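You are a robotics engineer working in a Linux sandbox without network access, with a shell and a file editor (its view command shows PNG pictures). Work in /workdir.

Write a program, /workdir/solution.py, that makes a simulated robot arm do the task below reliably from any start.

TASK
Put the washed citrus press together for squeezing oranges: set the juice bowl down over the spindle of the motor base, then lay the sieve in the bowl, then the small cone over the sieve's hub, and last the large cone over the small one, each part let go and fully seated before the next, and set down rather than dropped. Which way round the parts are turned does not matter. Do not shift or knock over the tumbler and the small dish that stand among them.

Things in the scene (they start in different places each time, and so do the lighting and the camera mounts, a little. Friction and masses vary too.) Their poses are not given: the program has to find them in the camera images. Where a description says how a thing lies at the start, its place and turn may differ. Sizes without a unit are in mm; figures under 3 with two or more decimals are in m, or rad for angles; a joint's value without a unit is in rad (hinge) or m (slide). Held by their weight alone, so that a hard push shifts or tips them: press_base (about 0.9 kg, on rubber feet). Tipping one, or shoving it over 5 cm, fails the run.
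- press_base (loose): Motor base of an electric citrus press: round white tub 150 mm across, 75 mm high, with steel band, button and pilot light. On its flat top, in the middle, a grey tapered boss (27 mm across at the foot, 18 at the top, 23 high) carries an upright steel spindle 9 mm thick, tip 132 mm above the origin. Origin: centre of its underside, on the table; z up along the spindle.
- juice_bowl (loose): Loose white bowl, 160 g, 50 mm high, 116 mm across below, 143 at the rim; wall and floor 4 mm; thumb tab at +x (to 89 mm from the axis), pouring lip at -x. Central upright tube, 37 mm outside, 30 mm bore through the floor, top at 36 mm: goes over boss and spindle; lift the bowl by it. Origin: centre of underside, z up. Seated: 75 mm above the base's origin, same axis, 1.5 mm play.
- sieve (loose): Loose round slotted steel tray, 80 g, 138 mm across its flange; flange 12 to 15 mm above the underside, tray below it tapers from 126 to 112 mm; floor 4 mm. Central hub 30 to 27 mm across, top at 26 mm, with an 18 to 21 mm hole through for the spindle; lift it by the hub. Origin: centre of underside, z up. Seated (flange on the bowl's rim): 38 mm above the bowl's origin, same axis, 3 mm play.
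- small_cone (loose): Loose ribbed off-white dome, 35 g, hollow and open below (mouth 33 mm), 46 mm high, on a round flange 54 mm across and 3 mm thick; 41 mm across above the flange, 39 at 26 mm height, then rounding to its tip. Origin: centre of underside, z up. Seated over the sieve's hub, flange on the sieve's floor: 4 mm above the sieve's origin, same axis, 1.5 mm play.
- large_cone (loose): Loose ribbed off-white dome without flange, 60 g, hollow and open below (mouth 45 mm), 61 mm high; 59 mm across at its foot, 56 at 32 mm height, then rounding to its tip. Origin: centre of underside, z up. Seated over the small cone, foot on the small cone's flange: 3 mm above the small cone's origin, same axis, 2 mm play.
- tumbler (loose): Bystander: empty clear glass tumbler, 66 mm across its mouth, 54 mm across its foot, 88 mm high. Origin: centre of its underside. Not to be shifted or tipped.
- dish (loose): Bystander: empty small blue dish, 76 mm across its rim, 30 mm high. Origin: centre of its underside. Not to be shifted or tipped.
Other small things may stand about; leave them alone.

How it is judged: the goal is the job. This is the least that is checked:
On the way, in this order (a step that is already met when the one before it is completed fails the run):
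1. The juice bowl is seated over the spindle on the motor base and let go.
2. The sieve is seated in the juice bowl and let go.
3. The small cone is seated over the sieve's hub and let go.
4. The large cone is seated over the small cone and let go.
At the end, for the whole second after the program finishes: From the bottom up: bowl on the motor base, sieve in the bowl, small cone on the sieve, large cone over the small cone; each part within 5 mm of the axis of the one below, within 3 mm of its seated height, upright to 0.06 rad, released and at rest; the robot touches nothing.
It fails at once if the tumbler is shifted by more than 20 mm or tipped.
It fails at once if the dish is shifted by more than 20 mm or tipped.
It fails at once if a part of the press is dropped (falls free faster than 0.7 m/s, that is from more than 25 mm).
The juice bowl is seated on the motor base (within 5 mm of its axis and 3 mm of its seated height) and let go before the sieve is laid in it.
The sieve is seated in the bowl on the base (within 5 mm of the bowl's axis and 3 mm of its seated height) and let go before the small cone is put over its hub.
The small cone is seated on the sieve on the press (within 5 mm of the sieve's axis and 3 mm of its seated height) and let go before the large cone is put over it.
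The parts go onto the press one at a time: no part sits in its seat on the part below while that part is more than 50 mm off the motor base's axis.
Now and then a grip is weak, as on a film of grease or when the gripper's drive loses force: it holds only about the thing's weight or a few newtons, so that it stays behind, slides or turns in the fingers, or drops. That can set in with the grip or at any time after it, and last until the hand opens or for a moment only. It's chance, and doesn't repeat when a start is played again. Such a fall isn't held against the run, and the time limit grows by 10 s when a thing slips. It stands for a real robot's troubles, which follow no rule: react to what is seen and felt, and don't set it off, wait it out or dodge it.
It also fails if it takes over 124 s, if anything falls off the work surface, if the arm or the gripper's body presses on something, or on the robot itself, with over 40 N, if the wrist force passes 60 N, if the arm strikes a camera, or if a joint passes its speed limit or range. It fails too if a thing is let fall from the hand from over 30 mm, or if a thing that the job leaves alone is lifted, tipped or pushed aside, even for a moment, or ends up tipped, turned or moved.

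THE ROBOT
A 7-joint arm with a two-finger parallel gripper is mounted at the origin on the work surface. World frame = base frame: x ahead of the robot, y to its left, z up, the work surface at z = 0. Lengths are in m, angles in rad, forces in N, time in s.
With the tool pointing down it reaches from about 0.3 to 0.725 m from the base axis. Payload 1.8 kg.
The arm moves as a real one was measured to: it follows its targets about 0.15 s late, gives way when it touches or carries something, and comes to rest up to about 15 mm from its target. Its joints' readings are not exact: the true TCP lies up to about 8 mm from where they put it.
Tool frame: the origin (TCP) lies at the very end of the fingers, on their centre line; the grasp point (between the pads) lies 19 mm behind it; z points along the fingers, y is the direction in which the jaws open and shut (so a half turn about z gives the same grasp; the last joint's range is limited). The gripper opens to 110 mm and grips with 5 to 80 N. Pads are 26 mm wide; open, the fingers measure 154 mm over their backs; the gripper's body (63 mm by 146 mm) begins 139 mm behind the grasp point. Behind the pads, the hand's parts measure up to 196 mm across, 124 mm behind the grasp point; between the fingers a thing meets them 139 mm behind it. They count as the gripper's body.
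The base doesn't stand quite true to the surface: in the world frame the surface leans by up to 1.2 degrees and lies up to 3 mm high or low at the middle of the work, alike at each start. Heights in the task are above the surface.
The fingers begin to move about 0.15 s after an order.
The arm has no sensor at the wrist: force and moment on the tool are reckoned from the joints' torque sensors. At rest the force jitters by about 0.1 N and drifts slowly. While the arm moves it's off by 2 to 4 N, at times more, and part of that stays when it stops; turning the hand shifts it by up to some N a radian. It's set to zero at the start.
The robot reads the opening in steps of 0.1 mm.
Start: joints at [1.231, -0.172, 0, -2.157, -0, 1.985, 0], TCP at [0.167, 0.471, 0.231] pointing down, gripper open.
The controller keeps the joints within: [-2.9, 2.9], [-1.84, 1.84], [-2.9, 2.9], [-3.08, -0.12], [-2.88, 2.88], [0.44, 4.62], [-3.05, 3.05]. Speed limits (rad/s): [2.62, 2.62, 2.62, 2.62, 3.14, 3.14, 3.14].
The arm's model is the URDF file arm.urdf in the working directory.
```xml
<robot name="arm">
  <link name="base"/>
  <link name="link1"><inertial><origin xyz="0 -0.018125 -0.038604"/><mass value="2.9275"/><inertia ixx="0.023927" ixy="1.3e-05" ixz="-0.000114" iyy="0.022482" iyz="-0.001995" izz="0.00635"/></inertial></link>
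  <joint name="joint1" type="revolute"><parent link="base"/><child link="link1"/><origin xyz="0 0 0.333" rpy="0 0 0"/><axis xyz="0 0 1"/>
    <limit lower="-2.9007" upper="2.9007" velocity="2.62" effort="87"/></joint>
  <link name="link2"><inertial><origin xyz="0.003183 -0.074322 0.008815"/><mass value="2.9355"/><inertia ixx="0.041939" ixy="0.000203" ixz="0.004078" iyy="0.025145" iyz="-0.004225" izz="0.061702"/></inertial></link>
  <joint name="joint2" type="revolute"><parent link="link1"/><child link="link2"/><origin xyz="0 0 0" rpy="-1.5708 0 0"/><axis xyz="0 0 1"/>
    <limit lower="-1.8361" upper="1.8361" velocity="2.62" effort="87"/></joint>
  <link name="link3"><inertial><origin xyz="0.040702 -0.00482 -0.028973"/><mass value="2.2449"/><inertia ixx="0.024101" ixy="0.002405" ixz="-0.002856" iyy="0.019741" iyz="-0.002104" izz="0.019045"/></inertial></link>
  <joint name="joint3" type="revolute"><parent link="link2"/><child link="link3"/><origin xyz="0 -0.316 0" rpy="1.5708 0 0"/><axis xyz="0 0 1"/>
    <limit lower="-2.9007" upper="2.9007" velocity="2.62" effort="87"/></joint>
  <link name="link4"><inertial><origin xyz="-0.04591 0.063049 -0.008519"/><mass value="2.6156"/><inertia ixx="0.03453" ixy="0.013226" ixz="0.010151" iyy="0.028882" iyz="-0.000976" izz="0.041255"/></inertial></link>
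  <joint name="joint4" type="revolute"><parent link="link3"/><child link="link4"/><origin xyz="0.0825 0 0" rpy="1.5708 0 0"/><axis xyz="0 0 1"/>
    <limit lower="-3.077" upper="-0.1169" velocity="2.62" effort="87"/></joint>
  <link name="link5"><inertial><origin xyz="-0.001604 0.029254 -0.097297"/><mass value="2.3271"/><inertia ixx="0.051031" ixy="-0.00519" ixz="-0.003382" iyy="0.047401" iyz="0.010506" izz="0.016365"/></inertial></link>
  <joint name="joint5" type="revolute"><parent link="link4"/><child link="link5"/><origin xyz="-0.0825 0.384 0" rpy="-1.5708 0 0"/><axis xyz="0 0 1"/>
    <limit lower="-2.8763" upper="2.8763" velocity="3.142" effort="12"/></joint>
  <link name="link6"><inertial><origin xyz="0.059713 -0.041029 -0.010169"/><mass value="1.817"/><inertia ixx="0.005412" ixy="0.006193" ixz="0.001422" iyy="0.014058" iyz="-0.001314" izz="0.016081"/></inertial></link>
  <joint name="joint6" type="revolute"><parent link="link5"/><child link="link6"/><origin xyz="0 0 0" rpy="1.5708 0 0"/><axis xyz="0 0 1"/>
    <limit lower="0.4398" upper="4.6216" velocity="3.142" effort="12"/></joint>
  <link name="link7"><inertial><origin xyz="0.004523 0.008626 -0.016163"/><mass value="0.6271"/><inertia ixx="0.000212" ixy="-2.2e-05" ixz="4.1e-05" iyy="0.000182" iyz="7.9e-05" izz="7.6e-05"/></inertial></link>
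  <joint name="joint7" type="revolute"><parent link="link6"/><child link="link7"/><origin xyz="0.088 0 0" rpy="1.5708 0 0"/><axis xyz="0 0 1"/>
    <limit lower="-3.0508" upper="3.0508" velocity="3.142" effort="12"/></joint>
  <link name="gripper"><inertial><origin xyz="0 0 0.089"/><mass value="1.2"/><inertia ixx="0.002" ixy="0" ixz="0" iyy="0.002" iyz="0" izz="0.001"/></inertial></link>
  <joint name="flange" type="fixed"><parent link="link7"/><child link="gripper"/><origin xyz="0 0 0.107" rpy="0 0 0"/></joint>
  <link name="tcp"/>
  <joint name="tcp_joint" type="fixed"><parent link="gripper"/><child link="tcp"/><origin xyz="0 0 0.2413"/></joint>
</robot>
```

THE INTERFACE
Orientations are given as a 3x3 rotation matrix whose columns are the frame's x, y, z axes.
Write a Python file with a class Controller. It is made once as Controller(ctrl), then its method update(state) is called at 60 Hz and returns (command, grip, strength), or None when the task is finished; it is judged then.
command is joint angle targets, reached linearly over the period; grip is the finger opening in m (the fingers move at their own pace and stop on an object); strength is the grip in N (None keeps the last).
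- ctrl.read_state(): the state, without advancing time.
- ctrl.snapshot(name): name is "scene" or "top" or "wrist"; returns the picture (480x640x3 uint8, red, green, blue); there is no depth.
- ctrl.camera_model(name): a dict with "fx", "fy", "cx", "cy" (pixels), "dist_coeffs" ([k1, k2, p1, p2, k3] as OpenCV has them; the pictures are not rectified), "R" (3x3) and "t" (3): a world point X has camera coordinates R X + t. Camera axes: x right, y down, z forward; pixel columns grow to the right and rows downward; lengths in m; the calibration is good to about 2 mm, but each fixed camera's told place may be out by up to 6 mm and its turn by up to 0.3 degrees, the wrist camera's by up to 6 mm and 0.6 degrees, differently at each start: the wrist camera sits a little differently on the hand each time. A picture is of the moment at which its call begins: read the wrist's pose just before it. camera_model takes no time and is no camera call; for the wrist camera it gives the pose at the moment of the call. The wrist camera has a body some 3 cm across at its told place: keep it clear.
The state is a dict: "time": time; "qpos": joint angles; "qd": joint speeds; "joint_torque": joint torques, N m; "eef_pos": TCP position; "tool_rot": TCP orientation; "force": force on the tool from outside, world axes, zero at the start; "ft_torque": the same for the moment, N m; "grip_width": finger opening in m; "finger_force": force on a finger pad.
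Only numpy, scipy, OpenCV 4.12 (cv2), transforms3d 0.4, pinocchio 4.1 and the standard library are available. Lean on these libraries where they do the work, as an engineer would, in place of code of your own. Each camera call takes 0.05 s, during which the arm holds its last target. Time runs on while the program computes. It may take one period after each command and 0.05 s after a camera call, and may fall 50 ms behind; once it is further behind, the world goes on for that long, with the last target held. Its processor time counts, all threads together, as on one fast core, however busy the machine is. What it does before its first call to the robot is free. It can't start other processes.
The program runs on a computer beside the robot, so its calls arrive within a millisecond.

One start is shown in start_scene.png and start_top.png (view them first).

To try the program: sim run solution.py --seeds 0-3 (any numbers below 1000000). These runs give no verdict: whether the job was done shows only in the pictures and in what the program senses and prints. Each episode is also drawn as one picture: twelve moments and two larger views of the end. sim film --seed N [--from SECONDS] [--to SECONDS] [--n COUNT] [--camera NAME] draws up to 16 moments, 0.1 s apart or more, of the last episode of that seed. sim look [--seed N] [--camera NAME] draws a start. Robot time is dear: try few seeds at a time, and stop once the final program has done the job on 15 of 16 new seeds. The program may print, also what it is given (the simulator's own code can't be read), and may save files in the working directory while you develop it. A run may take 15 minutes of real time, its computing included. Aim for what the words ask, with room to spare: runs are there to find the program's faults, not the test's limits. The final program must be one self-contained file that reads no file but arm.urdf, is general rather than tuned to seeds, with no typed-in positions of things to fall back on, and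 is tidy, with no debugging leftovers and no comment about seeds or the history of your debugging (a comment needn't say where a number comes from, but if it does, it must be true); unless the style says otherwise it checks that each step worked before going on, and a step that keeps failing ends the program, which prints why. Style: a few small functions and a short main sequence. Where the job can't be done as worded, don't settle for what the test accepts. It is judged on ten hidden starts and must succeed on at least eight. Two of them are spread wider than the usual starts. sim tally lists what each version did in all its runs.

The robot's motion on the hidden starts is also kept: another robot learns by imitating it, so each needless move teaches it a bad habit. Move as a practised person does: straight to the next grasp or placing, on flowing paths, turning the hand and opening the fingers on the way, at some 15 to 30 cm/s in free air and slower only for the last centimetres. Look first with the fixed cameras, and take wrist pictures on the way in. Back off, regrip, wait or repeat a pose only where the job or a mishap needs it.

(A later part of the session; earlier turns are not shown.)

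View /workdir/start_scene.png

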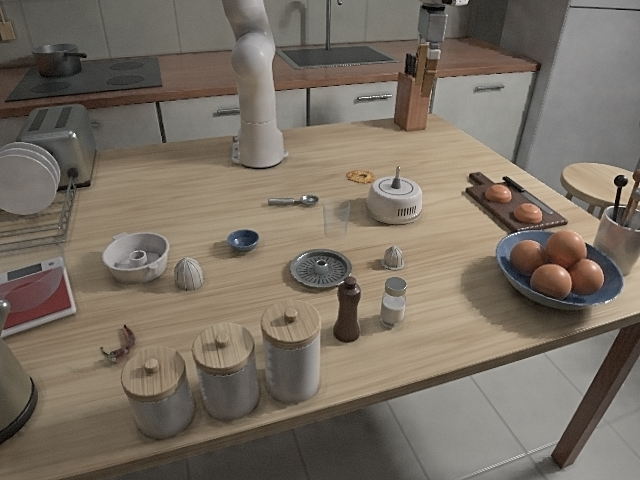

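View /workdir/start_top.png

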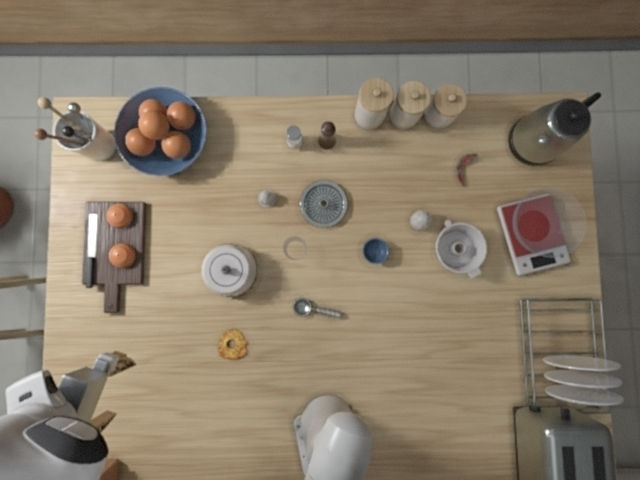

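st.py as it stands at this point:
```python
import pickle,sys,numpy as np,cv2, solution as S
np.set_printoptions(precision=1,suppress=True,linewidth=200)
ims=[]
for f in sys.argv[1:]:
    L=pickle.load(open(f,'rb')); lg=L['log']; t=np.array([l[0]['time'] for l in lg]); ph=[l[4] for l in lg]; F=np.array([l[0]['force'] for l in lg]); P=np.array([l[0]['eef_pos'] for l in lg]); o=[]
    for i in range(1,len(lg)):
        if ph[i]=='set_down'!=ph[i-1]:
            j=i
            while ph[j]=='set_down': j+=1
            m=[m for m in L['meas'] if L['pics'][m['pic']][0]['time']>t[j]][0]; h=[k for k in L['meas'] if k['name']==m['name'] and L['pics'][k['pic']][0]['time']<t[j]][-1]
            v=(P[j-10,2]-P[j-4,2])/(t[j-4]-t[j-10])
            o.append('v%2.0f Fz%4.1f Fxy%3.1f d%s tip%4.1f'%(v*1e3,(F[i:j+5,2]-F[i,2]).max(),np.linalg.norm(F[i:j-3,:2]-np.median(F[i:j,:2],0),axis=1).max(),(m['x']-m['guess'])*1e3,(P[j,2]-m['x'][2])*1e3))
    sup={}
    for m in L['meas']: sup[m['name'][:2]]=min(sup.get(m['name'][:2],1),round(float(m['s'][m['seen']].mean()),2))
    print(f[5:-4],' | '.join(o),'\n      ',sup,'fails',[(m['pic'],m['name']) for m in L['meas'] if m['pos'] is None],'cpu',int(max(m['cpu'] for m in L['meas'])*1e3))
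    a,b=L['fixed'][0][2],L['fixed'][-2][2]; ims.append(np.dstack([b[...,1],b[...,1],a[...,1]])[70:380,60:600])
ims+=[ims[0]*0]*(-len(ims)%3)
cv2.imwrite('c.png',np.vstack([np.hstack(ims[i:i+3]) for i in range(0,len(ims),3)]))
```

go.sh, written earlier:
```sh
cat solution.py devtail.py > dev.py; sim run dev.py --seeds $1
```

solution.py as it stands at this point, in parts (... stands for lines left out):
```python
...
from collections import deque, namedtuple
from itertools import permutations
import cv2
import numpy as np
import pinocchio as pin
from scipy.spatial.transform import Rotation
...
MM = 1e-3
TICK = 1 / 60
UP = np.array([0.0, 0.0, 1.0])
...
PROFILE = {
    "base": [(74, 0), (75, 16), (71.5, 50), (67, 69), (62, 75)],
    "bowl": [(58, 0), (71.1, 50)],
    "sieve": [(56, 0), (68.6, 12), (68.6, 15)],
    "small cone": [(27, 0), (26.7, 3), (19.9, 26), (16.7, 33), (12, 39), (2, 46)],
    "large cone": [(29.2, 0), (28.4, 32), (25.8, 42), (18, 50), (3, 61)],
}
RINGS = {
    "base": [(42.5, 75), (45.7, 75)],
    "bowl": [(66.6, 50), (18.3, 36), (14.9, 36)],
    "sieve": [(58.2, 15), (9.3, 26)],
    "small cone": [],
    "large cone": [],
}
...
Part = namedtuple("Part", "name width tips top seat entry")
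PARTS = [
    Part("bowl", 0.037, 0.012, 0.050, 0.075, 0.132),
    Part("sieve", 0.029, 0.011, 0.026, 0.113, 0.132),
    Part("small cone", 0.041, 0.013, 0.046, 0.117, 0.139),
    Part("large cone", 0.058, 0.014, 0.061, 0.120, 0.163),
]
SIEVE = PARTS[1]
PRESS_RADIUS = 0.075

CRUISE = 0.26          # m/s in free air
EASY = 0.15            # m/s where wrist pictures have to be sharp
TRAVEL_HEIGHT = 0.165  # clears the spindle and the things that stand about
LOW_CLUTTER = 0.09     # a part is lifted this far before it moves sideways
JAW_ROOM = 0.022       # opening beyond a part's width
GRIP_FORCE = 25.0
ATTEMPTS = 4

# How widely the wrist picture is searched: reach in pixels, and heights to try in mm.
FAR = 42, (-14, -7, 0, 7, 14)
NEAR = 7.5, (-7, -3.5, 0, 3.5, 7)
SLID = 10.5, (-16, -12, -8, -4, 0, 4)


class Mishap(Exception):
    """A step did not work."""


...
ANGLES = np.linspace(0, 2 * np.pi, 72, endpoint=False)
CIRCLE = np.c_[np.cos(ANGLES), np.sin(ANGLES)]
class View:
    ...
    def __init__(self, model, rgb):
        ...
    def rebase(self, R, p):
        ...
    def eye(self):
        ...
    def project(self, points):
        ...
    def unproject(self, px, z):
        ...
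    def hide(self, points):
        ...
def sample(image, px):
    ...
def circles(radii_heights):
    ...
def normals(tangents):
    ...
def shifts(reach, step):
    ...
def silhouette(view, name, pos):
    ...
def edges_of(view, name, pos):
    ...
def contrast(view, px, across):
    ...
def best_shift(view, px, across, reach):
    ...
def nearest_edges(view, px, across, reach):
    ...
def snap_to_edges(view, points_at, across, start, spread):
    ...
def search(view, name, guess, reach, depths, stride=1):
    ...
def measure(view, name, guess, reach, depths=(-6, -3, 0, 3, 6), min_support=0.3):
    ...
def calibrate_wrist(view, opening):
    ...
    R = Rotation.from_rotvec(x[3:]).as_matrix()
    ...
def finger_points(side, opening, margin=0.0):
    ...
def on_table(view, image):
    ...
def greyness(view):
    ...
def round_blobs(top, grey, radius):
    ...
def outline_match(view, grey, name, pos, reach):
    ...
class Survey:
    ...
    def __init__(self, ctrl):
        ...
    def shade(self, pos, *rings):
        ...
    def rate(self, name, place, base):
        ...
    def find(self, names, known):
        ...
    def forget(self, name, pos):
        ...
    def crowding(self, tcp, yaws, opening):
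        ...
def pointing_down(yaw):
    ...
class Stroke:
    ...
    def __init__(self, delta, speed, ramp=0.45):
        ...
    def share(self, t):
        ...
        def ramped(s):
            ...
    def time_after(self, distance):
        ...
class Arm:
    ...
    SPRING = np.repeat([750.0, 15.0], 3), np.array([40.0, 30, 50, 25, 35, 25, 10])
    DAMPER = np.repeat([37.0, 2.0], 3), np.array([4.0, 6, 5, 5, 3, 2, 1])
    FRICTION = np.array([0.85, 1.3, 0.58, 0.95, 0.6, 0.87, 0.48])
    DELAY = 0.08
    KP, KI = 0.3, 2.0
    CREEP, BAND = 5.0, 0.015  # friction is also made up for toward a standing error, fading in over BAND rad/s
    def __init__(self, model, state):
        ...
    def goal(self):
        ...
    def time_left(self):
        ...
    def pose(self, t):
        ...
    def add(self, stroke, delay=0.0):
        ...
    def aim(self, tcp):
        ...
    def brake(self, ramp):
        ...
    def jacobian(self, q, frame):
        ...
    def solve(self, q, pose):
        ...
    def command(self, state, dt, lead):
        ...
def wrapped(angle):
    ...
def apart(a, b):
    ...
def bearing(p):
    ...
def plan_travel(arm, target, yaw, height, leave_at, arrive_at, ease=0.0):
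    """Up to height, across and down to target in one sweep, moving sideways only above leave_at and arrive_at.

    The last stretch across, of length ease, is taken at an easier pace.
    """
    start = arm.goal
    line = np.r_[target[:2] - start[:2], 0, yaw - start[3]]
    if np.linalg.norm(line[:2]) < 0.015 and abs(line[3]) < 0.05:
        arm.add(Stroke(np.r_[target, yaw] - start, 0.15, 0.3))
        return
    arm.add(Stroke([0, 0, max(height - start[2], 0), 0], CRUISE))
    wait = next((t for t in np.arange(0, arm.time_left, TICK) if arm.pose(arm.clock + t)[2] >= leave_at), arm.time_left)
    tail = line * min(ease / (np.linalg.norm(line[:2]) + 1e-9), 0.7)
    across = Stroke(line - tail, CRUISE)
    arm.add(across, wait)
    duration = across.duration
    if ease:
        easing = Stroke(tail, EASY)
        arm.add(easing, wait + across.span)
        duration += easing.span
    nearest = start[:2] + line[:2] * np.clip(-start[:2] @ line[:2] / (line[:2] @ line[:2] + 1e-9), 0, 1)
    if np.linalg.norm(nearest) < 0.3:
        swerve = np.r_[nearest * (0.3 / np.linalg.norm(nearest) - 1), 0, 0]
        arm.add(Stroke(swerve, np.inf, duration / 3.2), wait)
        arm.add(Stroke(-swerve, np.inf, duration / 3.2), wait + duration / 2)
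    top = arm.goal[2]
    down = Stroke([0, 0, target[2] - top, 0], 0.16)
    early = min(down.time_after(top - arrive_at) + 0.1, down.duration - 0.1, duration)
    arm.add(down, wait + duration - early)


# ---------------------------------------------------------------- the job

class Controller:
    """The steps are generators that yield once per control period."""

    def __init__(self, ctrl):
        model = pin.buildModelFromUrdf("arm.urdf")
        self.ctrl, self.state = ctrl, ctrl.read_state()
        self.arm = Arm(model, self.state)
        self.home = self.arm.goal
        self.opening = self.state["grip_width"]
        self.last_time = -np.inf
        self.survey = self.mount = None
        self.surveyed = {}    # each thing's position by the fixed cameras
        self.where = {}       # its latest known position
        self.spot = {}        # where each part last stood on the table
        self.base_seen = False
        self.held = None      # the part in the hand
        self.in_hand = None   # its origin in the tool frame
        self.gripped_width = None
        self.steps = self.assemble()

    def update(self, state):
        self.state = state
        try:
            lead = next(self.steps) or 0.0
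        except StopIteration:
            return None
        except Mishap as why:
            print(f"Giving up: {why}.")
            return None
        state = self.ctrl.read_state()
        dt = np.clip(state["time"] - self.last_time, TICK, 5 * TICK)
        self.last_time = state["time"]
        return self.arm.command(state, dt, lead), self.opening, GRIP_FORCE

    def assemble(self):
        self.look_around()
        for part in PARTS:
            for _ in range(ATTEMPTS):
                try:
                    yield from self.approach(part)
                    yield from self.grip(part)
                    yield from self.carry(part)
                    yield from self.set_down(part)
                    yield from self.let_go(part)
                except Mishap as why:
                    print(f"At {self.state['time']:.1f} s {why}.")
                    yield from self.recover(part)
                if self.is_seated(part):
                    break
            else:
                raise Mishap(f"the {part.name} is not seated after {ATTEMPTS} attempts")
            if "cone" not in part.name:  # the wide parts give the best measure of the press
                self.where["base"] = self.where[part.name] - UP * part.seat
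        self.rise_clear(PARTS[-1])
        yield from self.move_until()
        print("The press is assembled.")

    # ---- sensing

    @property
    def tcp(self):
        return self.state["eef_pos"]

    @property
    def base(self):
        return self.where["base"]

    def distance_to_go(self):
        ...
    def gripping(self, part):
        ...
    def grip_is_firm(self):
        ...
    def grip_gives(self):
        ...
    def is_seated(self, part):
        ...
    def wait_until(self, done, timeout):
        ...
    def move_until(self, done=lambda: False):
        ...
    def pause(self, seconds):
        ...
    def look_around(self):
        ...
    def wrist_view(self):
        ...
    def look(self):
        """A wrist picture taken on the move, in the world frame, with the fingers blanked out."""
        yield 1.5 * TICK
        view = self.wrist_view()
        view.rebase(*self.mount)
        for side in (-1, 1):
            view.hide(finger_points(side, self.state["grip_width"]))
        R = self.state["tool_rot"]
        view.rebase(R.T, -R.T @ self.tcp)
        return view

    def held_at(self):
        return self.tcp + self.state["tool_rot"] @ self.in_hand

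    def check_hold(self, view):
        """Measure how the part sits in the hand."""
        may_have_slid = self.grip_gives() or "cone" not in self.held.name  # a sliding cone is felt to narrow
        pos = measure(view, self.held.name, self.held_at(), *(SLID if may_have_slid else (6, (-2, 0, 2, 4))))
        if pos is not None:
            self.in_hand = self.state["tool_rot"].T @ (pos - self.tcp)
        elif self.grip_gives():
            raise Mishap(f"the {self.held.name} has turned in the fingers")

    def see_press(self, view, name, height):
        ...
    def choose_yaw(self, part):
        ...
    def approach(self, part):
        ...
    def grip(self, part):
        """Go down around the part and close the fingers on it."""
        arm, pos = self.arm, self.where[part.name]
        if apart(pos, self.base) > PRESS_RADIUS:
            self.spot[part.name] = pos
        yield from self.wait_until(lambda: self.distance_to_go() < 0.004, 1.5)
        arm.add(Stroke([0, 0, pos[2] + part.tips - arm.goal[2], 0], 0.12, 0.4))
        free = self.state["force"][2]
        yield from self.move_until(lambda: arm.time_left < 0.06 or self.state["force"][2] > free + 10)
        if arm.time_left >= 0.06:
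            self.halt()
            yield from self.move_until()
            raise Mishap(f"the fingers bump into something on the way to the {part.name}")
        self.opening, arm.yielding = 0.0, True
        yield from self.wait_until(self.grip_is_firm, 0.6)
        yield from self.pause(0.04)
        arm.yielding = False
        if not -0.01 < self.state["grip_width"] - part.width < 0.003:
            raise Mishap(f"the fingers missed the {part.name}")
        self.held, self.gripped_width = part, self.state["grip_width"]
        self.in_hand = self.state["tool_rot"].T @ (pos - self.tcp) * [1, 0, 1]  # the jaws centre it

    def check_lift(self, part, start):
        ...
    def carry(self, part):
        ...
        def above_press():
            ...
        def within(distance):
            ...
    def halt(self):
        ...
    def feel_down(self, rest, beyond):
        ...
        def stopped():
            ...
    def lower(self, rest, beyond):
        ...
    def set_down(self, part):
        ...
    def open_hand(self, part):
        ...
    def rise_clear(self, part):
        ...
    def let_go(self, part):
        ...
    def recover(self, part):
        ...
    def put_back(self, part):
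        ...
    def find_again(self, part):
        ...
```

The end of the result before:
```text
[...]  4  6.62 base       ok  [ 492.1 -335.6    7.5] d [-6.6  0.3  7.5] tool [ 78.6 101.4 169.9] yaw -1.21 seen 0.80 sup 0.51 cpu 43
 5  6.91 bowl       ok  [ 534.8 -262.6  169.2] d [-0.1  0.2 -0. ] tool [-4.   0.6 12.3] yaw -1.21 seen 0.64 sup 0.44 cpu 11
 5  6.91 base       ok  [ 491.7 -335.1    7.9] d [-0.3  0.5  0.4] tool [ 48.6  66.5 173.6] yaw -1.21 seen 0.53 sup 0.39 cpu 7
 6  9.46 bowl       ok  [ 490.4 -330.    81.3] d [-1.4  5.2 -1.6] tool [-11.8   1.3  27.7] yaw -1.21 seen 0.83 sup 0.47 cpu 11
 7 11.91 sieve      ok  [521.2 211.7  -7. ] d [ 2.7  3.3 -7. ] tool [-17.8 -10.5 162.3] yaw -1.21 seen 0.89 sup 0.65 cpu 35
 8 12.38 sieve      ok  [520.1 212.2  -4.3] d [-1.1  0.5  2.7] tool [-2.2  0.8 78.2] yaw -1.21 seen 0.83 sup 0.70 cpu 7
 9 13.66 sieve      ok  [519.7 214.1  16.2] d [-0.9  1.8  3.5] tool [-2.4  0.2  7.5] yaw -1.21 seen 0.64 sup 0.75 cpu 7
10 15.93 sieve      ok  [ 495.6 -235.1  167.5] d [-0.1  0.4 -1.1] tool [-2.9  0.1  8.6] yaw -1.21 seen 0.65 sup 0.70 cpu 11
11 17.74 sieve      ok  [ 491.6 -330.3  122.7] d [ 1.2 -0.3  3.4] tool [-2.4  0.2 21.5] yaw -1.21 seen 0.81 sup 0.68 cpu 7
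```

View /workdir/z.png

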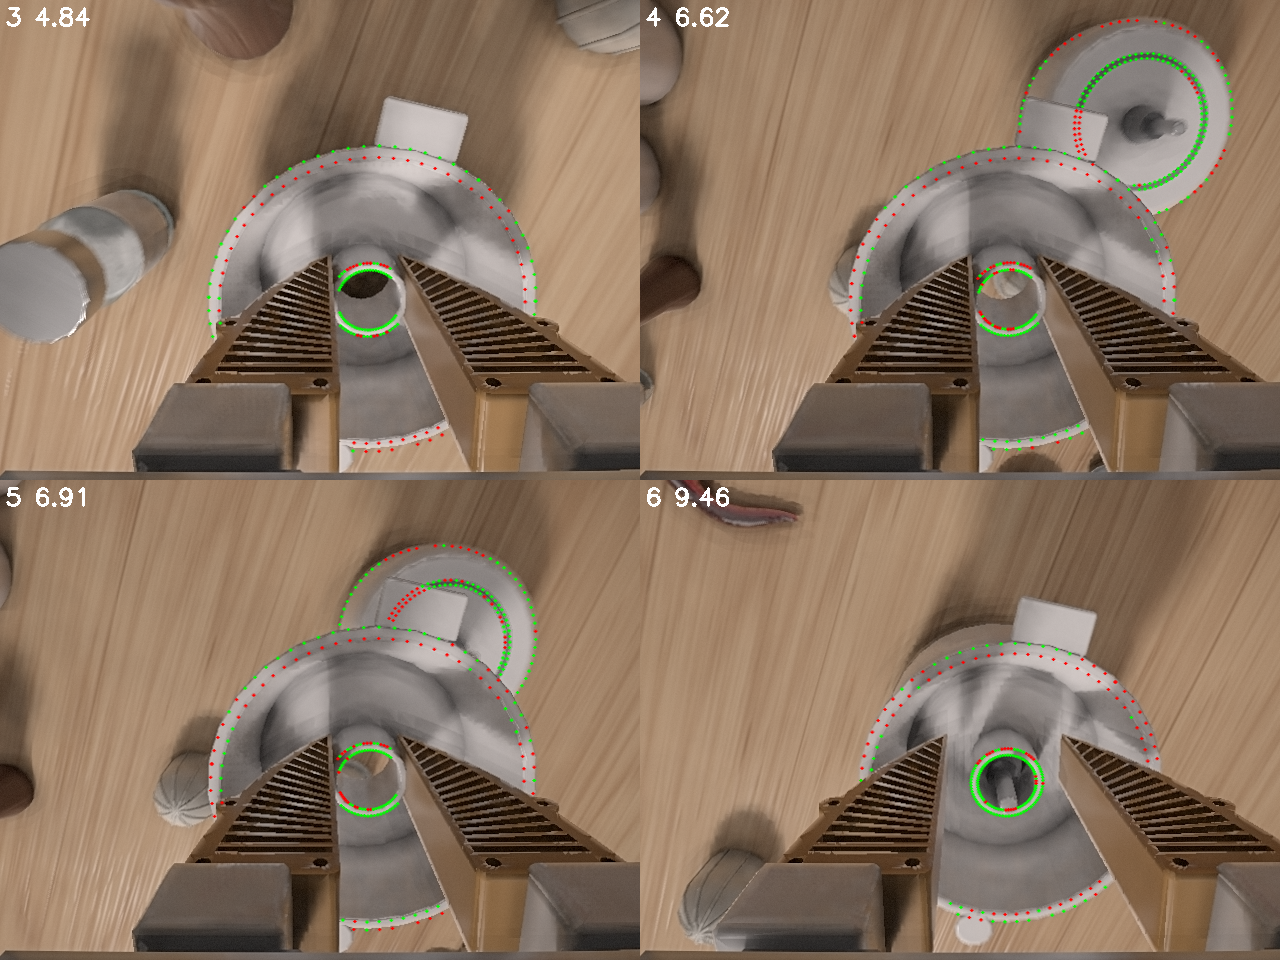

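```bash
cd /workdir && cat > t23.py <<'E'
import pickle,numpy as np,pinocchio as pin,sys,glob
from scipy.optimize import least_squares
np.set_printoptions(precision=1,suppress=True,linewidth=170)
H={'base':.07,'bowl':.04,'sieve':.015,'small cone':.015,'large cone':.025}
X=[]
for f in sys.argv[1:]:
    L=pickle.load(open(f,'rb')); G={}
    for m in L['meas']:
        if m['pos'] is None: continue
        st=L['pics'][m['pic']][0]; d=m['x']-st['eef_pos']; name=m['name']
        if st['finger_force']>2 and np.linalg.norm(d)<.03:
            if st['eef_pos'][2]>.07: continue
            key=(name,False)
        else: key=(name,m['x'][2]>.05)
        if name=='base': key=('bowl',True)
        G.setdefault(key,[]).append((st['eef_pos'],d+[0,0,H[name]]))
    G={k:v for k,v in G.items() if len(v)>1}
    if ('bowl',True) not in G: continue
    def res(p):
        R=[]
        for v in G.values():
            Y=[]
            for t,d in v:
                r=t*[1,1,0]/np.hypot(*t[:2]); e=(p[0]*r+p[1]*np.cross([0,0,1],r)+[0,0,p[2]])*1e-3
                Y.append((t+pin.exp3(e)@d)[:2]*1e3)
            R.append((Y-np.mean(Y,0)).ravel())
        return np.concatenate(R)
    r=least_squares(res,np.zeros(3),loss='soft_l1',f_scale=.7); X.append(r.x); print(f,r.x,res(r.x*0).std().round(2),r.fun.std().round(2))
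print(np.median(X,0),np.std(X,0))
E
python t23.py old/* runs/*
```

```text
old/r24173666.pkl [ 20.9   0.4 -21.9] 0.85 0.32
old/r24512381.pkl [ 19.4  -0.7 -23.2] 0.83 0.48
old/r24523608.pkl [16.5  7.  -7.8] 1.15 0.91
old/r24806366.pkl [15.6  5.1 -6.4] 0.75 0.42
old/r24810591.pkl [20.5  2.2 -7.6] 0.87 0.28
old/r24811668.pkl [ 21.4  -1.3 -19.5] 0.88 0.41
old/r24856023.pkl [ 18.3  -8.9 -14.7] 1.4 1.14
old/r25053429.pkl [ 17.5   5.6 -24.4] 0.88 0.24
old/r25067069.pkl [ 16.1   3.2 -22.5] 0.93 0.7
old/r25069570.pkl [ 20.7  11.3 -22.5] 1.08 0.47
old/r25080634.pkl [ 25.6   7.5 -15.2] 2.27 1.76
old/r25121179.pkl [ 13.2   7.8 -20.2] 0.72 0.18
old/r25140806.pkl [ 15.2   1.9 -11.7] 1.29 1.06
old/r25547161.pkl [ 18.    3.3 -17.6] 0.92 0.64
old/r26440351.pkl [ 16.2   1.3 -15.9] 8.53 8.47
old/r26726792.pkl [ 20.3  -3.1 -31.9] 0.88 0.26
old/r26736726.pkl [ 24.2  11.3 -17.8] 1.31 0.63
old/r26737072.pkl [ 15.4   3.3 -13.1] 0.96 0.68
runs/r26941428.pkl [ 23.6  11.3 -18.6] 1.23 0.55
runs/r26957179.pkl [ 14.2   3.2 -10.7] 0.87 0.6
[ 18.1   3.2 -17.7] [3.4 5.  6.3]
```

```bash
cd /workdir && python - <<'E'
s=open('solution.py').read()
def rep(a,b):
    global s
    assert s.count(a)==1,a
    s=s.replace(a,b)
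rep('''ATTEMPTS = 4
''','''ATTEMPTS = 4

# The hand is turned a little from where the joints' readings put it: rad about the outward and the
# upward direction, identified from wrist pictures of the same things taken from different poses.
HAND_LEAN, HAND_TWIST = 0.018, -0.018
''')
rep('''    @property
    def base(self):''','''    @property
    def tool_rot(self):
        outward = self.tcp * [1, 1, 0] / np.hypot(*self.tcp[:2])
        return pin.exp3(HAND_LEAN * outward + HAND_TWIST * UP) @ self.state["tool_rot"]

    @property
    def base(self):''')
rep('''        R = self.state["tool_rot"]
        view.rebase(R.T, -R.T @ self.tcp)
''','''        view.rebase(self.tool_rot.T, -self.tool_rot.T @ self.tcp)
''')
rep('''self.tcp + self.state["tool_rot"] @ self.in_hand''','''self.tcp + self.tool_rot @ self.in_hand''')
rep('''self.in_hand = self.state["tool_rot"].T @ (pos - self.tcp)
''','''self.in_hand = self.tool_rot.T @ (pos - self.tcp)
''')
rep('''self.in_hand = self.state["tool_rot"].T @ (pos - self.tcp) *''','''self.in_hand = self.tool_rot.T @ (pos - self.tcp) *''')
open('solution.py','w').write(s)
E
mv runs/* old/; sh go.sh 1005,1010,1011; python t21.py; python st.py runs/*
```

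```text
seed 1005: ran (31.69 s, 0.06 s of it while the program computed)
  peaks (forces smoothed over 0.04 s; joint_speed as a share of its limit): {'wrist_N': 5.39, 'joint_speed': 0.27}
  printed:
    The press is assembled.
    runs/r27098581.pkl
seed 1010: ran (37.3 s, 0.07 s of it while the program computed)
  peaks (forces smoothed over 0.04 s; joint_speed as a share of its limit): {'wrist_N': 5.63, 'joint_speed': 0.37}
  printed:
    The press is assembled.
    runs/r27114477.pkl
seed 1011: ran (29.73 s, 0.07 s of it while the program computed)
  peaks (forces smoothed over 0.04 s; joint_speed as a share of its limit): {'wrist_N': 4.98, 'joint_speed': 0.49}
  printed:
    The press is assembled.
    runs/r27091426.pkl
seed 1005 drawn, picture: /workdir/pics/film_75_1005.png
seed 1010 drawn, picture: /workdir/pics/film_75_1010.png
seed 1011 drawn, picture: /workdir/pics/film_75_1011.png
3 run
r27091426 e rad,tan,z [-0.1  0.4 -0.4] v [106.6 121.8  -0.5] dist 126 seen 0.85 sup 0.70 bright 128 yaw-bearing 1.24
r27091426 e rad,tan,z [-0.2  0.4  0. ] v [ 96.5 104.5  40.3] dist 87 seen 0.62 sup 0.64 bright 127 yaw-bearing 1.24
r27098581 e rad,tan,z [ 0.2 -1.9 -2.1] v [   9.7 -160.3    0.9] dist 125 seen 0.79 sup 0.53 bright 115 yaw-bearing -0.62
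r27098581 e rad,tan,z [ 0.6 -1.5 -1. ] v [ -13.3 -164.5   28.4] dist 84 seen 0.56 sup 0.42 bright 116 yaw-bearing -0.62
r27114477 e rad,tan,z [ 1.7 -1.4 -3.4] v [  78.3 -137.4    0.1] dist 123 seen 0.79 sup 0.54 bright 128 yaw-bearing -0.20
r27114477 e rad,tan,z [ 1.2 -1.8 -3.4] v [  38.2 -153.4   31.1] dist 83 seen 0.56 sup 0.43 bright 128 yaw-bearing -0.20
[ 0.1 -0.6  7.2] rms 0.5838409497615342 1.2179089936009042
[ 0.3 -0.6  5.8] rms 0.5751003543057872 1.1198821191000619
r27091426 v21 Fz 7.0 Fxy1.7 d[ 0.2 -0.4 -0. ] tip13.1 | v20 Fz10.4 Fxy1.6 d[-0.2  1.  -1.1] tip10.8 | v18 Fz10.2 Fxy1.8 d[-0.1 -0.2 -1.4] tip12.7 | v25 Fz 8.4 Fxy1.1 d[1.  1.  0.2] tip11.4 
       {'bo': 0.46, 'ba': 0.64, 'si': 0.52, 'sm': 0.47, 'la': 0.46} fails [] cpu 51
r27098581 v22 Fz 7.1 Fxy1.4 d[0.3 1.6 1. ] tip11.1 | v19 Fz 6.4 Fxy1.3 d[1.  0.2 1.2] tip 7.5 | v25 Fz 9.1 Fxy1.8 d[0.7 0.1 0.3] tip 6.4 | v26 Fz 7.4 Fxy1.2 d[1.9 0.4 0.8] tip 8.7 
       {'bo': 0.38, 'ba': 0.42, 'si': 0.49, 'sm': 0.43, 'la': 0.47} fails [] cpu 51
r27114477 v19 Fz 6.6 Fxy2.4 d[0.5 2.1 3.4] tip10.0 | v21 Fz 6.1 Fxy1.3 d[ 1.4 -0.3  0.5] tip 6.8 | v23 Fz 8.4 Fxy1.3 d[ 0.2  0.2 -0. ] tip 7.1 | v26 Fz 7.9 Fxy1.5 d[ 1.7 -0.4  1.6] tip 8.0 
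       {'bo': 0.33, 'ba': 0.43, 'si': 0.47, 'sm': 0.42, 'la': 0.46} fails [] cpu 51
```

```bash
cd /workdir && python - <<'E'
import pickle,glob,numpy as np
for f in sorted(glob.glob('old/r2[5-9]*')+glob.glob('runs/*')):
    L=pickle.load(open(f,'rb'))
    print(f,' '.join('%s%.2f%s'%(m['name'][:2],m['s'][m['seen']].mean(),'' if m['pos'] is not None else '!') for m in L['meas'] if m['name'] in('bowl','base')))
E
```

View /workdir/pics/film_75_1010.png

```text
old/r25053429.pkl bo0.55 bo0.55 bo0.44 bo0.49 ba0.69 bo0.49 ba0.68 bo0.56
old/r25067069.pkl bo0.57 bo0.60 bo0.51 bo0.50 ba0.54 bo0.49 ba0.63 bo0.54
old/r25069570.pkl bo0.54 bo0.55 bo0.51 bo0.45 ba0.57 bo0.46 ba0.55 bo0.44
old/r25080634.pkl bo0.64 bo0.62 bo0.48 bo0.44 ba0.65 bo0.42 ba0.66 bo0.59
old/r25121179.pkl bo0.61 bo0.57 bo0.50 bo0.49 ba0.68 bo0.48 ba0.61 bo0.55
old/r25140806.pkl bo0.39 bo0.54 bo0.49 bo0.44 ba0.47 bo0.48 ba0.50 bo0.43
old/r25547161.pkl bo0.63 bo0.64 bo0.47 bo0.44 ba0.66 bo0.43 ba0.66 bo0.60
old/r25566294.pkl bo0.54 bo0.55 bo0.49 bo0.19!
old/r26440351.pkl bo0.49 bo0.54 bo0.47 bo0.47 bo0.50 ba0.52 bo0.51 ba0.50 bo0.50
old/r26726792.pkl bo0.56 bo0.54 bo0.47 bo0.47 ba0.69 bo0.48 ba0.72 bo0.47
old/r26736726.pkl bo0.36 bo0.47 bo0.53 bo0.43 ba0.45 bo0.46 ba0.37 bo0.50
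old/r26737072.pkl bo0.30 bo0.56 bo0.48 bo0.48 ba0.41 bo0.46 ba0.38 bo0.49
old/r26941428.pkl bo0.36 bo0.47 bo0.53 bo0.43 ba0.51 bo0.44 ba0.39 bo0.47
old/r26957179.pkl bo0.30 bo0.56 bo0.48 bo0.47 ba0.52 bo0.46 ba0.52 bo0.50
runs/r27091426.pkl bo0.57 bo0.54 bo0.47 bo0.48 ba0.70 bo0.46 ba0.64 bo0.50
runs/r27098581.pkl bo0.38 bo0.51 bo0.56 bo0.48 ba0.53 bo0.48 ba0.42 bo0.50
runs/r27114477.pkl bo0.33 bo0.49 bo0.56 bo0.49 ba0.54 bo0.50 ba0.43 bo0.53
```

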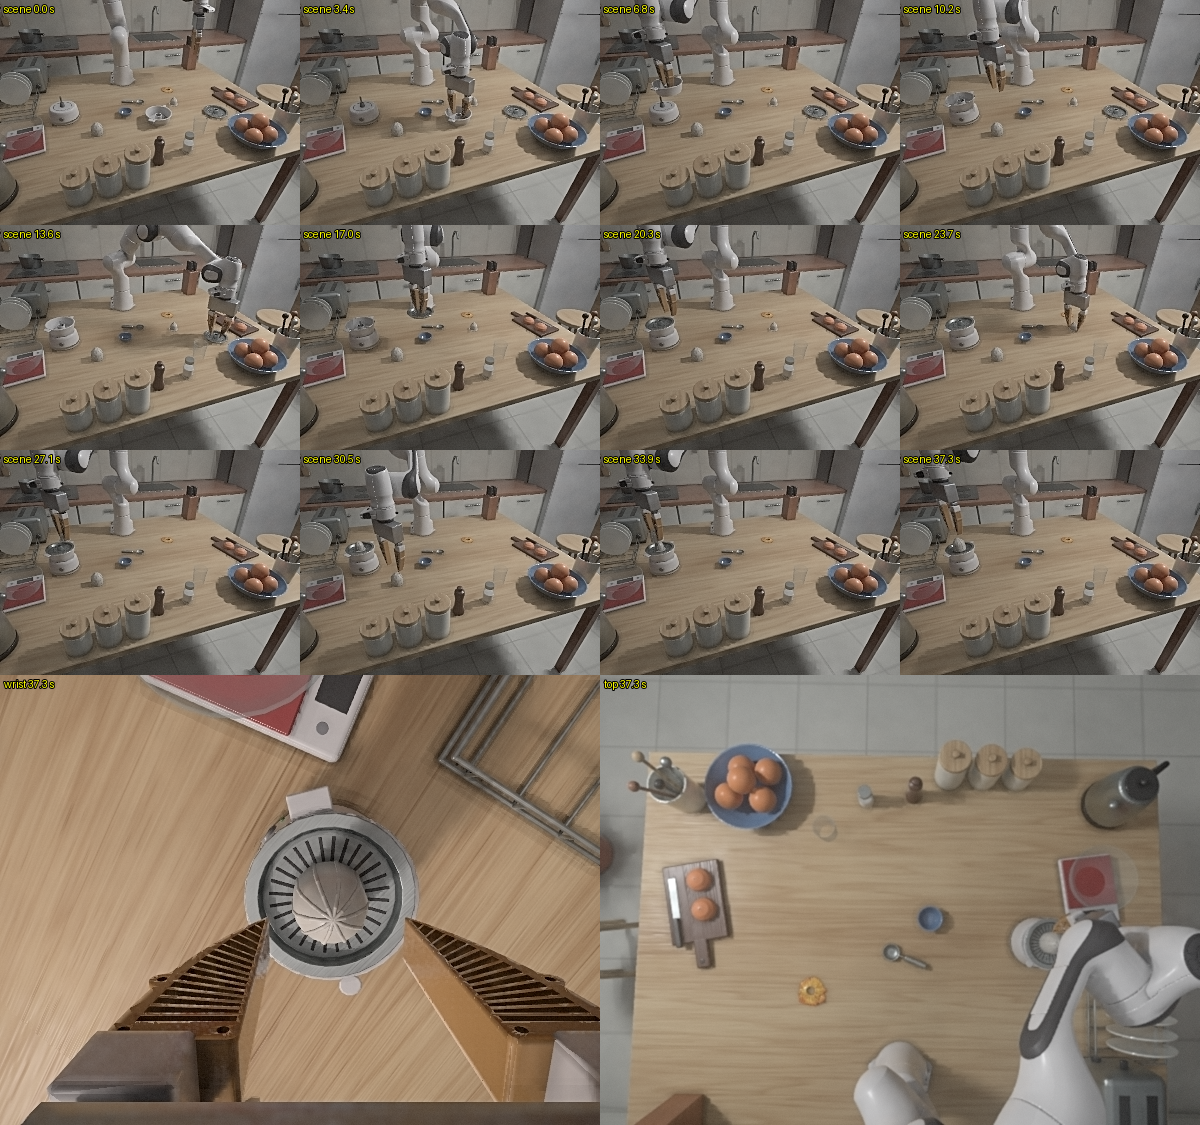

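```bash
cd /workdir && awk 'length>120{print FILENAME": "FNR}' solution.py; grep -niE "seed|debug|todo" solution.py; python -m pyflakes solution.py 2>&1 | head -5; sim run solution.py --seeds 2000-2007
```

```text
seed 2000: ran (37.5 s, 0.07 s of it while the program computed)
  peaks (forces smoothed over 0.04 s; joint_speed as a share of its limit): {'wrist_N': 5.62, 'joint_speed': 0.35}
  printed:
    The press is assembled.
seed 2001: ran (32.47 s, 0.07 s of it while the program computed)
  peaks (forces smoothed over 0.04 s; joint_speed as a share of its limit): {'wrist_N': 4.96, 'joint_speed': 0.4}
  printed:
    At 24.5 s the large cone slides in the fingers.
    The press is assembled.
seed 2002: ran (30.68 s, 0.07 s of it while the program computed)
  peaks (forces smoothed over 0.04 s; joint_speed as a share of its limit): {'wrist_N': 5.03, 'joint_speed': 0.4}
  printed:
    At 22.9 s the large cone slides in the fingers.
    The press is assembled.
seed 2003: ran (31.4 s, 0.07 s of it while the program computed)
  peaks (forces smoothed over 0.04 s; joint_speed as a share of its limit): {'wrist_N': 5.01, 'joint_speed': 0.37}
  printed:
    The press is assembled.
seed 2004: ran (29.8 s, 0.07 s of it while the program computed)
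  peaks (forces smoothed over 0.04 s; joint_speed as a share of its limit): {'wrist_N': 4.84, 'joint_speed': 0.27}
  printed:
    The press is assembled.
seed 2005: ran (31.16 s, 0.06 s of it while the program computed)
  peaks (forces smoothed over 0.04 s; joint_speed as a share of its limit): {'wrist_N': 4.9, 'joint_speed': 0.32}
  printed:
    The press is assembled.
seed 2006: ran (30.07 s, 0.06 s of it while the program computed)
  peaks (forces smoothed over 0.04 s; joint_speed as a share of its limit): {'wrist_N': 5.04, 'joint_speed': 0.26}
  printed:
    The press is assembled.
seed 2007: ran (35.11 s, 0.06 s of it while the program computed)
  peaks (forces smoothed over 0.04 s; joint_speed as a share of its limit): {'wrist_N': 4.47, 'joint_speed': 0.33}
  printed:
    The press is assembled.
seed 2000 drawn, picture: /workdir/pics/film_83_2000.png
seed 2001 drawn, picture: /workdir/pics/film_83_2001.png
seed 2002 drawn, picture: /workdir/pics/film_83_2002.png
seed 2003 drawn, picture: /workdir/pics/film_83_2003.png
seed 2004 drawn, picture: /workdir/pics/film_83_2004.png
seed 2005 drawn, picture: /workdir/pics/film_83_2005.png
seed 2006 drawn, picture: /workdir/pics/film_83_2006.png
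seed 2007 drawn, picture: /workdir/pics/film_83_2007.png
8 run
```

```bash
cd /workdir && sim run solution.py --seeds 2008-2015; sim tally | tail -4
```

```text
seed 2008: ran (32.64 s, 0.06 s of it while the program computed)
  peaks (forces smoothed over 0.04 s; joint_speed as a share of its limit): {'wrist_N': 4.43, 'joint_speed': 0.58}
  printed:
    The press is assembled.
seed 2009: ran (28.5 s, 0.05 s of it while the program computed)
  peaks (forces smoothed over 0.04 s; joint_speed as a share of its limit): {'wrist_N': 4.76, 'joint_speed': 0.53}
  printed:
    The press is assembled.
seed 2010: ran (31.22 s, 0.07 s of it while the program computed)
  peaks (forces smoothed over 0.04 s; joint_speed as a share of its limit): {'wrist_N': 4.5, 'joint_speed': 0.39}
  printed:
    The press is assembled.
seed 2011: ran (38.37 s, 0.05 s of it while the program computed)
  peaks (forces smoothed over 0.04 s; joint_speed as a share of its limit): {'wrist_N': 6.18, 'joint_speed': 0.4}
  printed:
    The press is assembled.
seed 2012: ran (35.03 s, 0.06 s of it while the program computed)
  peaks (forces smoothed over 0.04 s; joint_speed as a share of its limit): {'wrist_N': 4.72, 'joint_speed': 0.32}
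  printed:
    The press is assembled.
seed 2013: ran (32.31 s, 0.06 s of it while the program computed)
  peaks (forces smoothed over 0.04 s; joint_speed as a share of its limit): {'wrist_N': 5.43, 'joint_speed': 0.46}
  printed:
    At 3.3 s the bowl slides in the fingers.
    The press is assembled.
seed 2014: ran (32.43 s, 0.07 s of it while the program computed)
  peaks (forces smoothed over 0.04 s; joint_speed as a share of its limit): {'wrist_N': 5.12, 'joint_speed': 0.38}
  printed:
    The press is assembled.
seed 2015: ran (31.52 s, 0.06 s of it while the program computed)
  peaks (forces smoothed over 0.04 s; joint_speed as a share of its limit): {'wrist_N': 4.99, 'joint_speed': 0.42}
  printed:
    At 12.0 s the sieve slides in the fingers.
    The press is assembled.
seed 2008 drawn, picture: /workdir/pics/film_91_2008.png
seed 2009 drawn, picture: /workdir/pics/film_91_2009.png
seed 2010 drawn, picture: /workdir/pics/film_91_2010.png
seed 2011 drawn, picture: /workdir/pics/film_91_2011.png
seed 2012 drawn, picture: /workdir/pics/film_91_2012.png
seed 2013 drawn, picture: /workdir/pics/film_91_2013.png
seed 2014 drawn, picture: /workdir/pics/film_91_2014.png
seed 2015 drawn, picture: /workdir/pics/film_91_2015.png
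8 run
version 12, dev.py: 3 runs, on seeds 1002,1004-1005; peak wrist force 9 N, highest fall 0 mm, largest shift of a thing to be left alone 0 mm
version 13, dev.py: 2 runs, on seeds 1002,1005; peak wrist force 6 N, highest fall 0 mm, largest shift of a thing to be left alone 0 mm
version 14, dev.py: 3 runs, on seeds 1005,1010-1011; peak wrist force 6 N, highest fall 0 mm, largest shift of a thing to be left alone 0 mm
version 15, solution.py as it stands: 16 runs, on seeds 2000-2015; peak wrist force 6 N, highest fall 0 mm, largest shift of a thing to be left alone 0 mm
```

```bash
cd /workdir && python - <<'E'
import cv2,glob,numpy as np
I=[]
for s in range(2000,2016):
    im=cv2.imread(glob.glob('pics/film_*_%d.png'%s)[0]); w=im[745:1025,190:470].copy(); sc=cv2.resize(im[450:675,900:1200][20:190],(280,159))
    t=np.vstack([w,sc]); cv2.putText(t,str(s),(4,20),0,.7,(0,255,255),2); I.append(t)
for k in (0,1): cv2.imwrite('e%d.png'%k,cv2.resize(np.vstack([np.hstack(I[8*k+i:8*k+i+4]) for i in (0,4)]),None,fx=1.4,fy=1.4))
E
```

View /workdir/e0.png

View /workdir/e1.png

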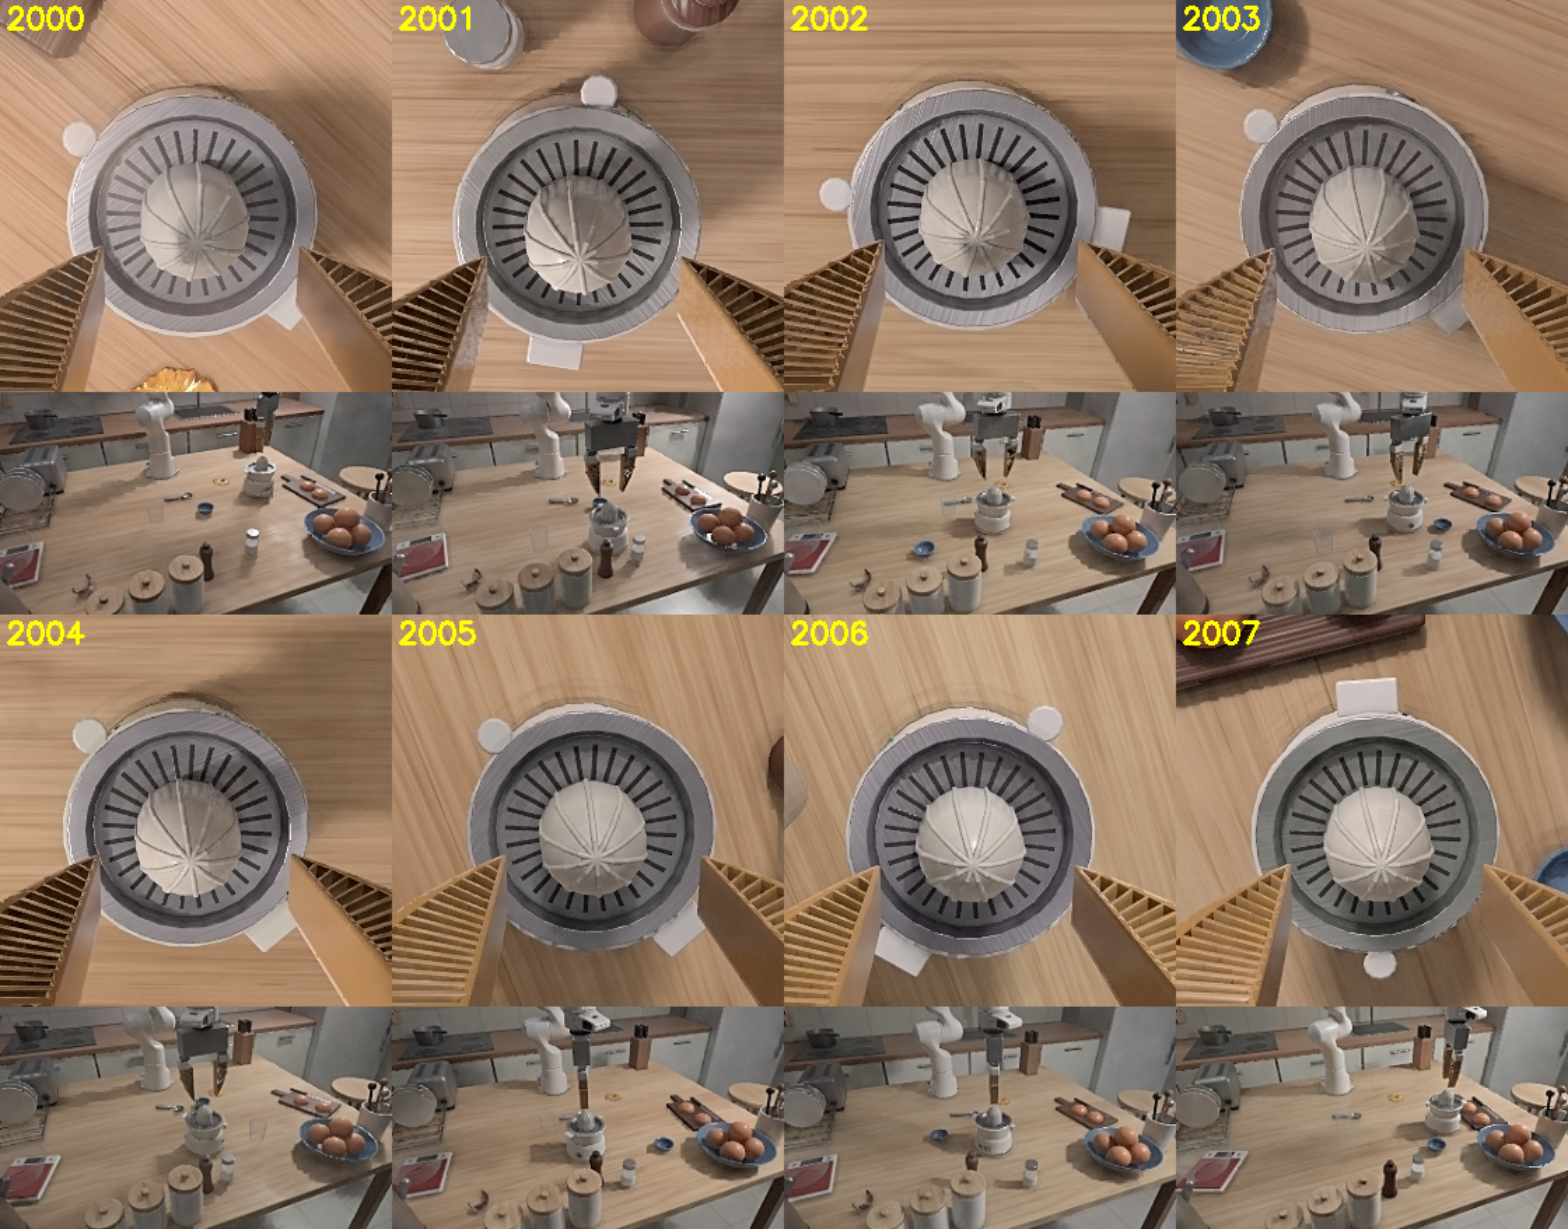

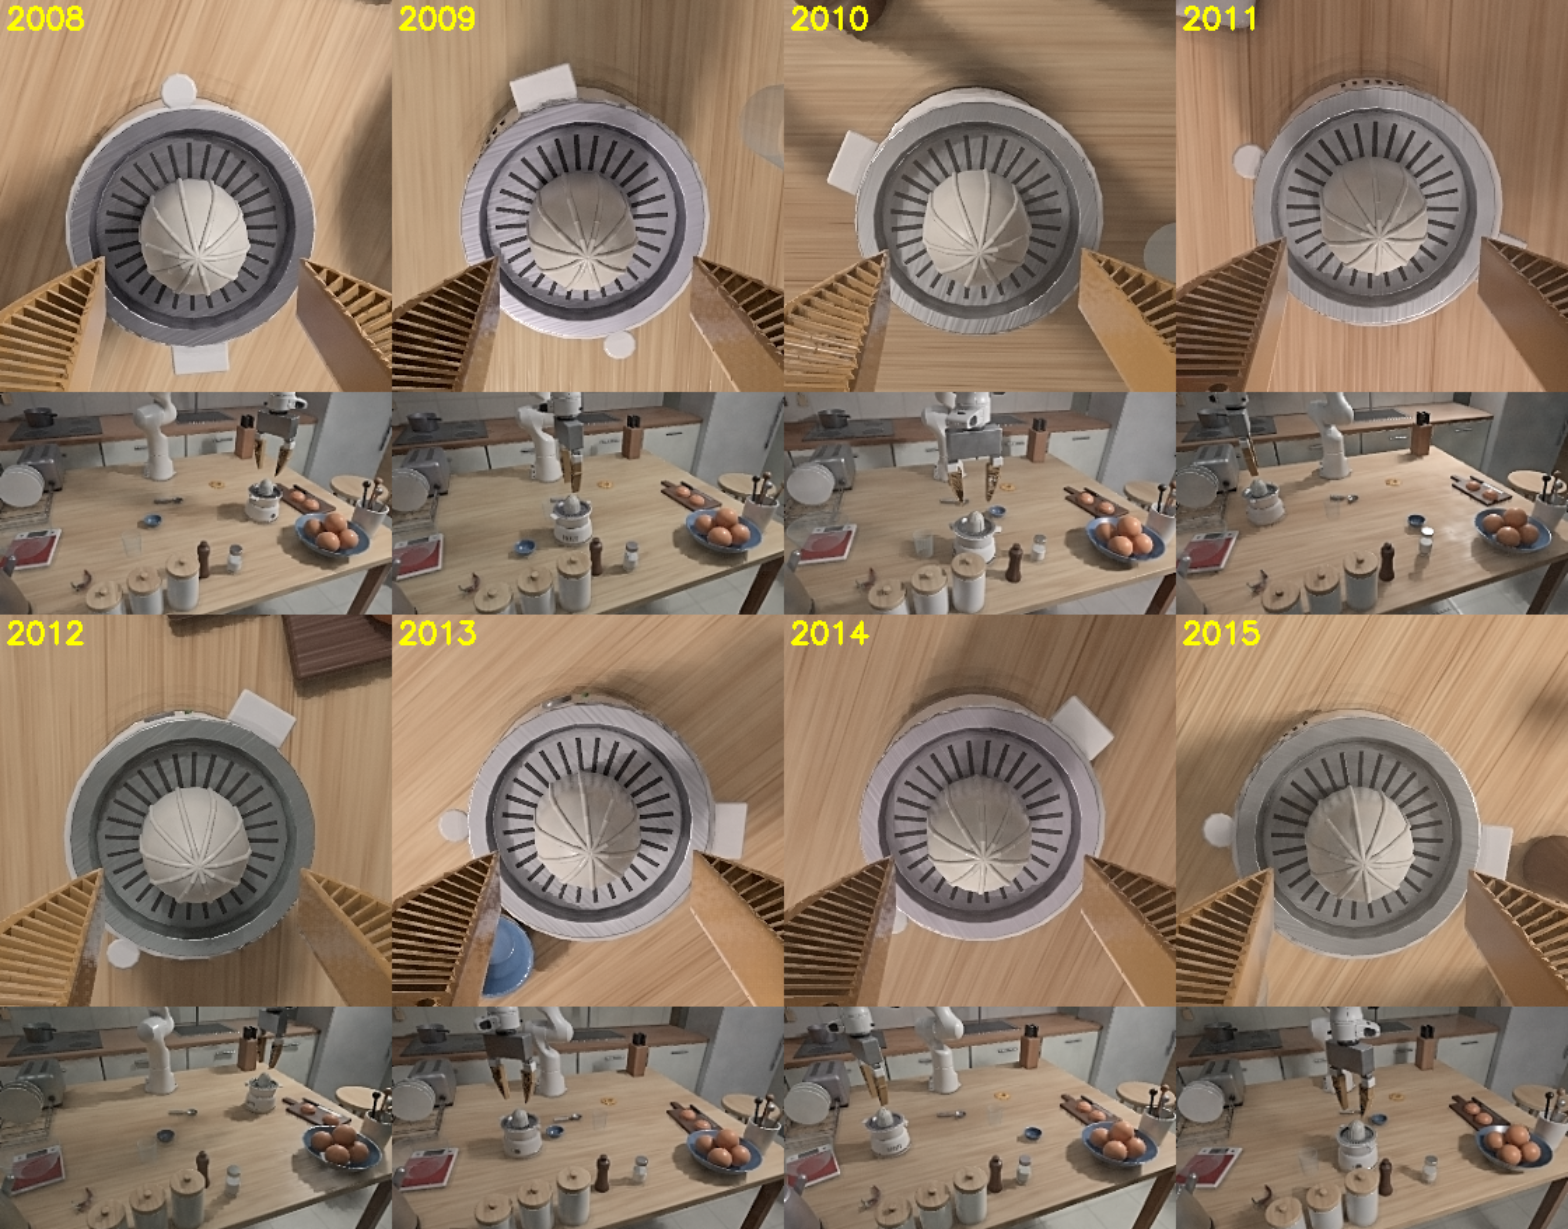

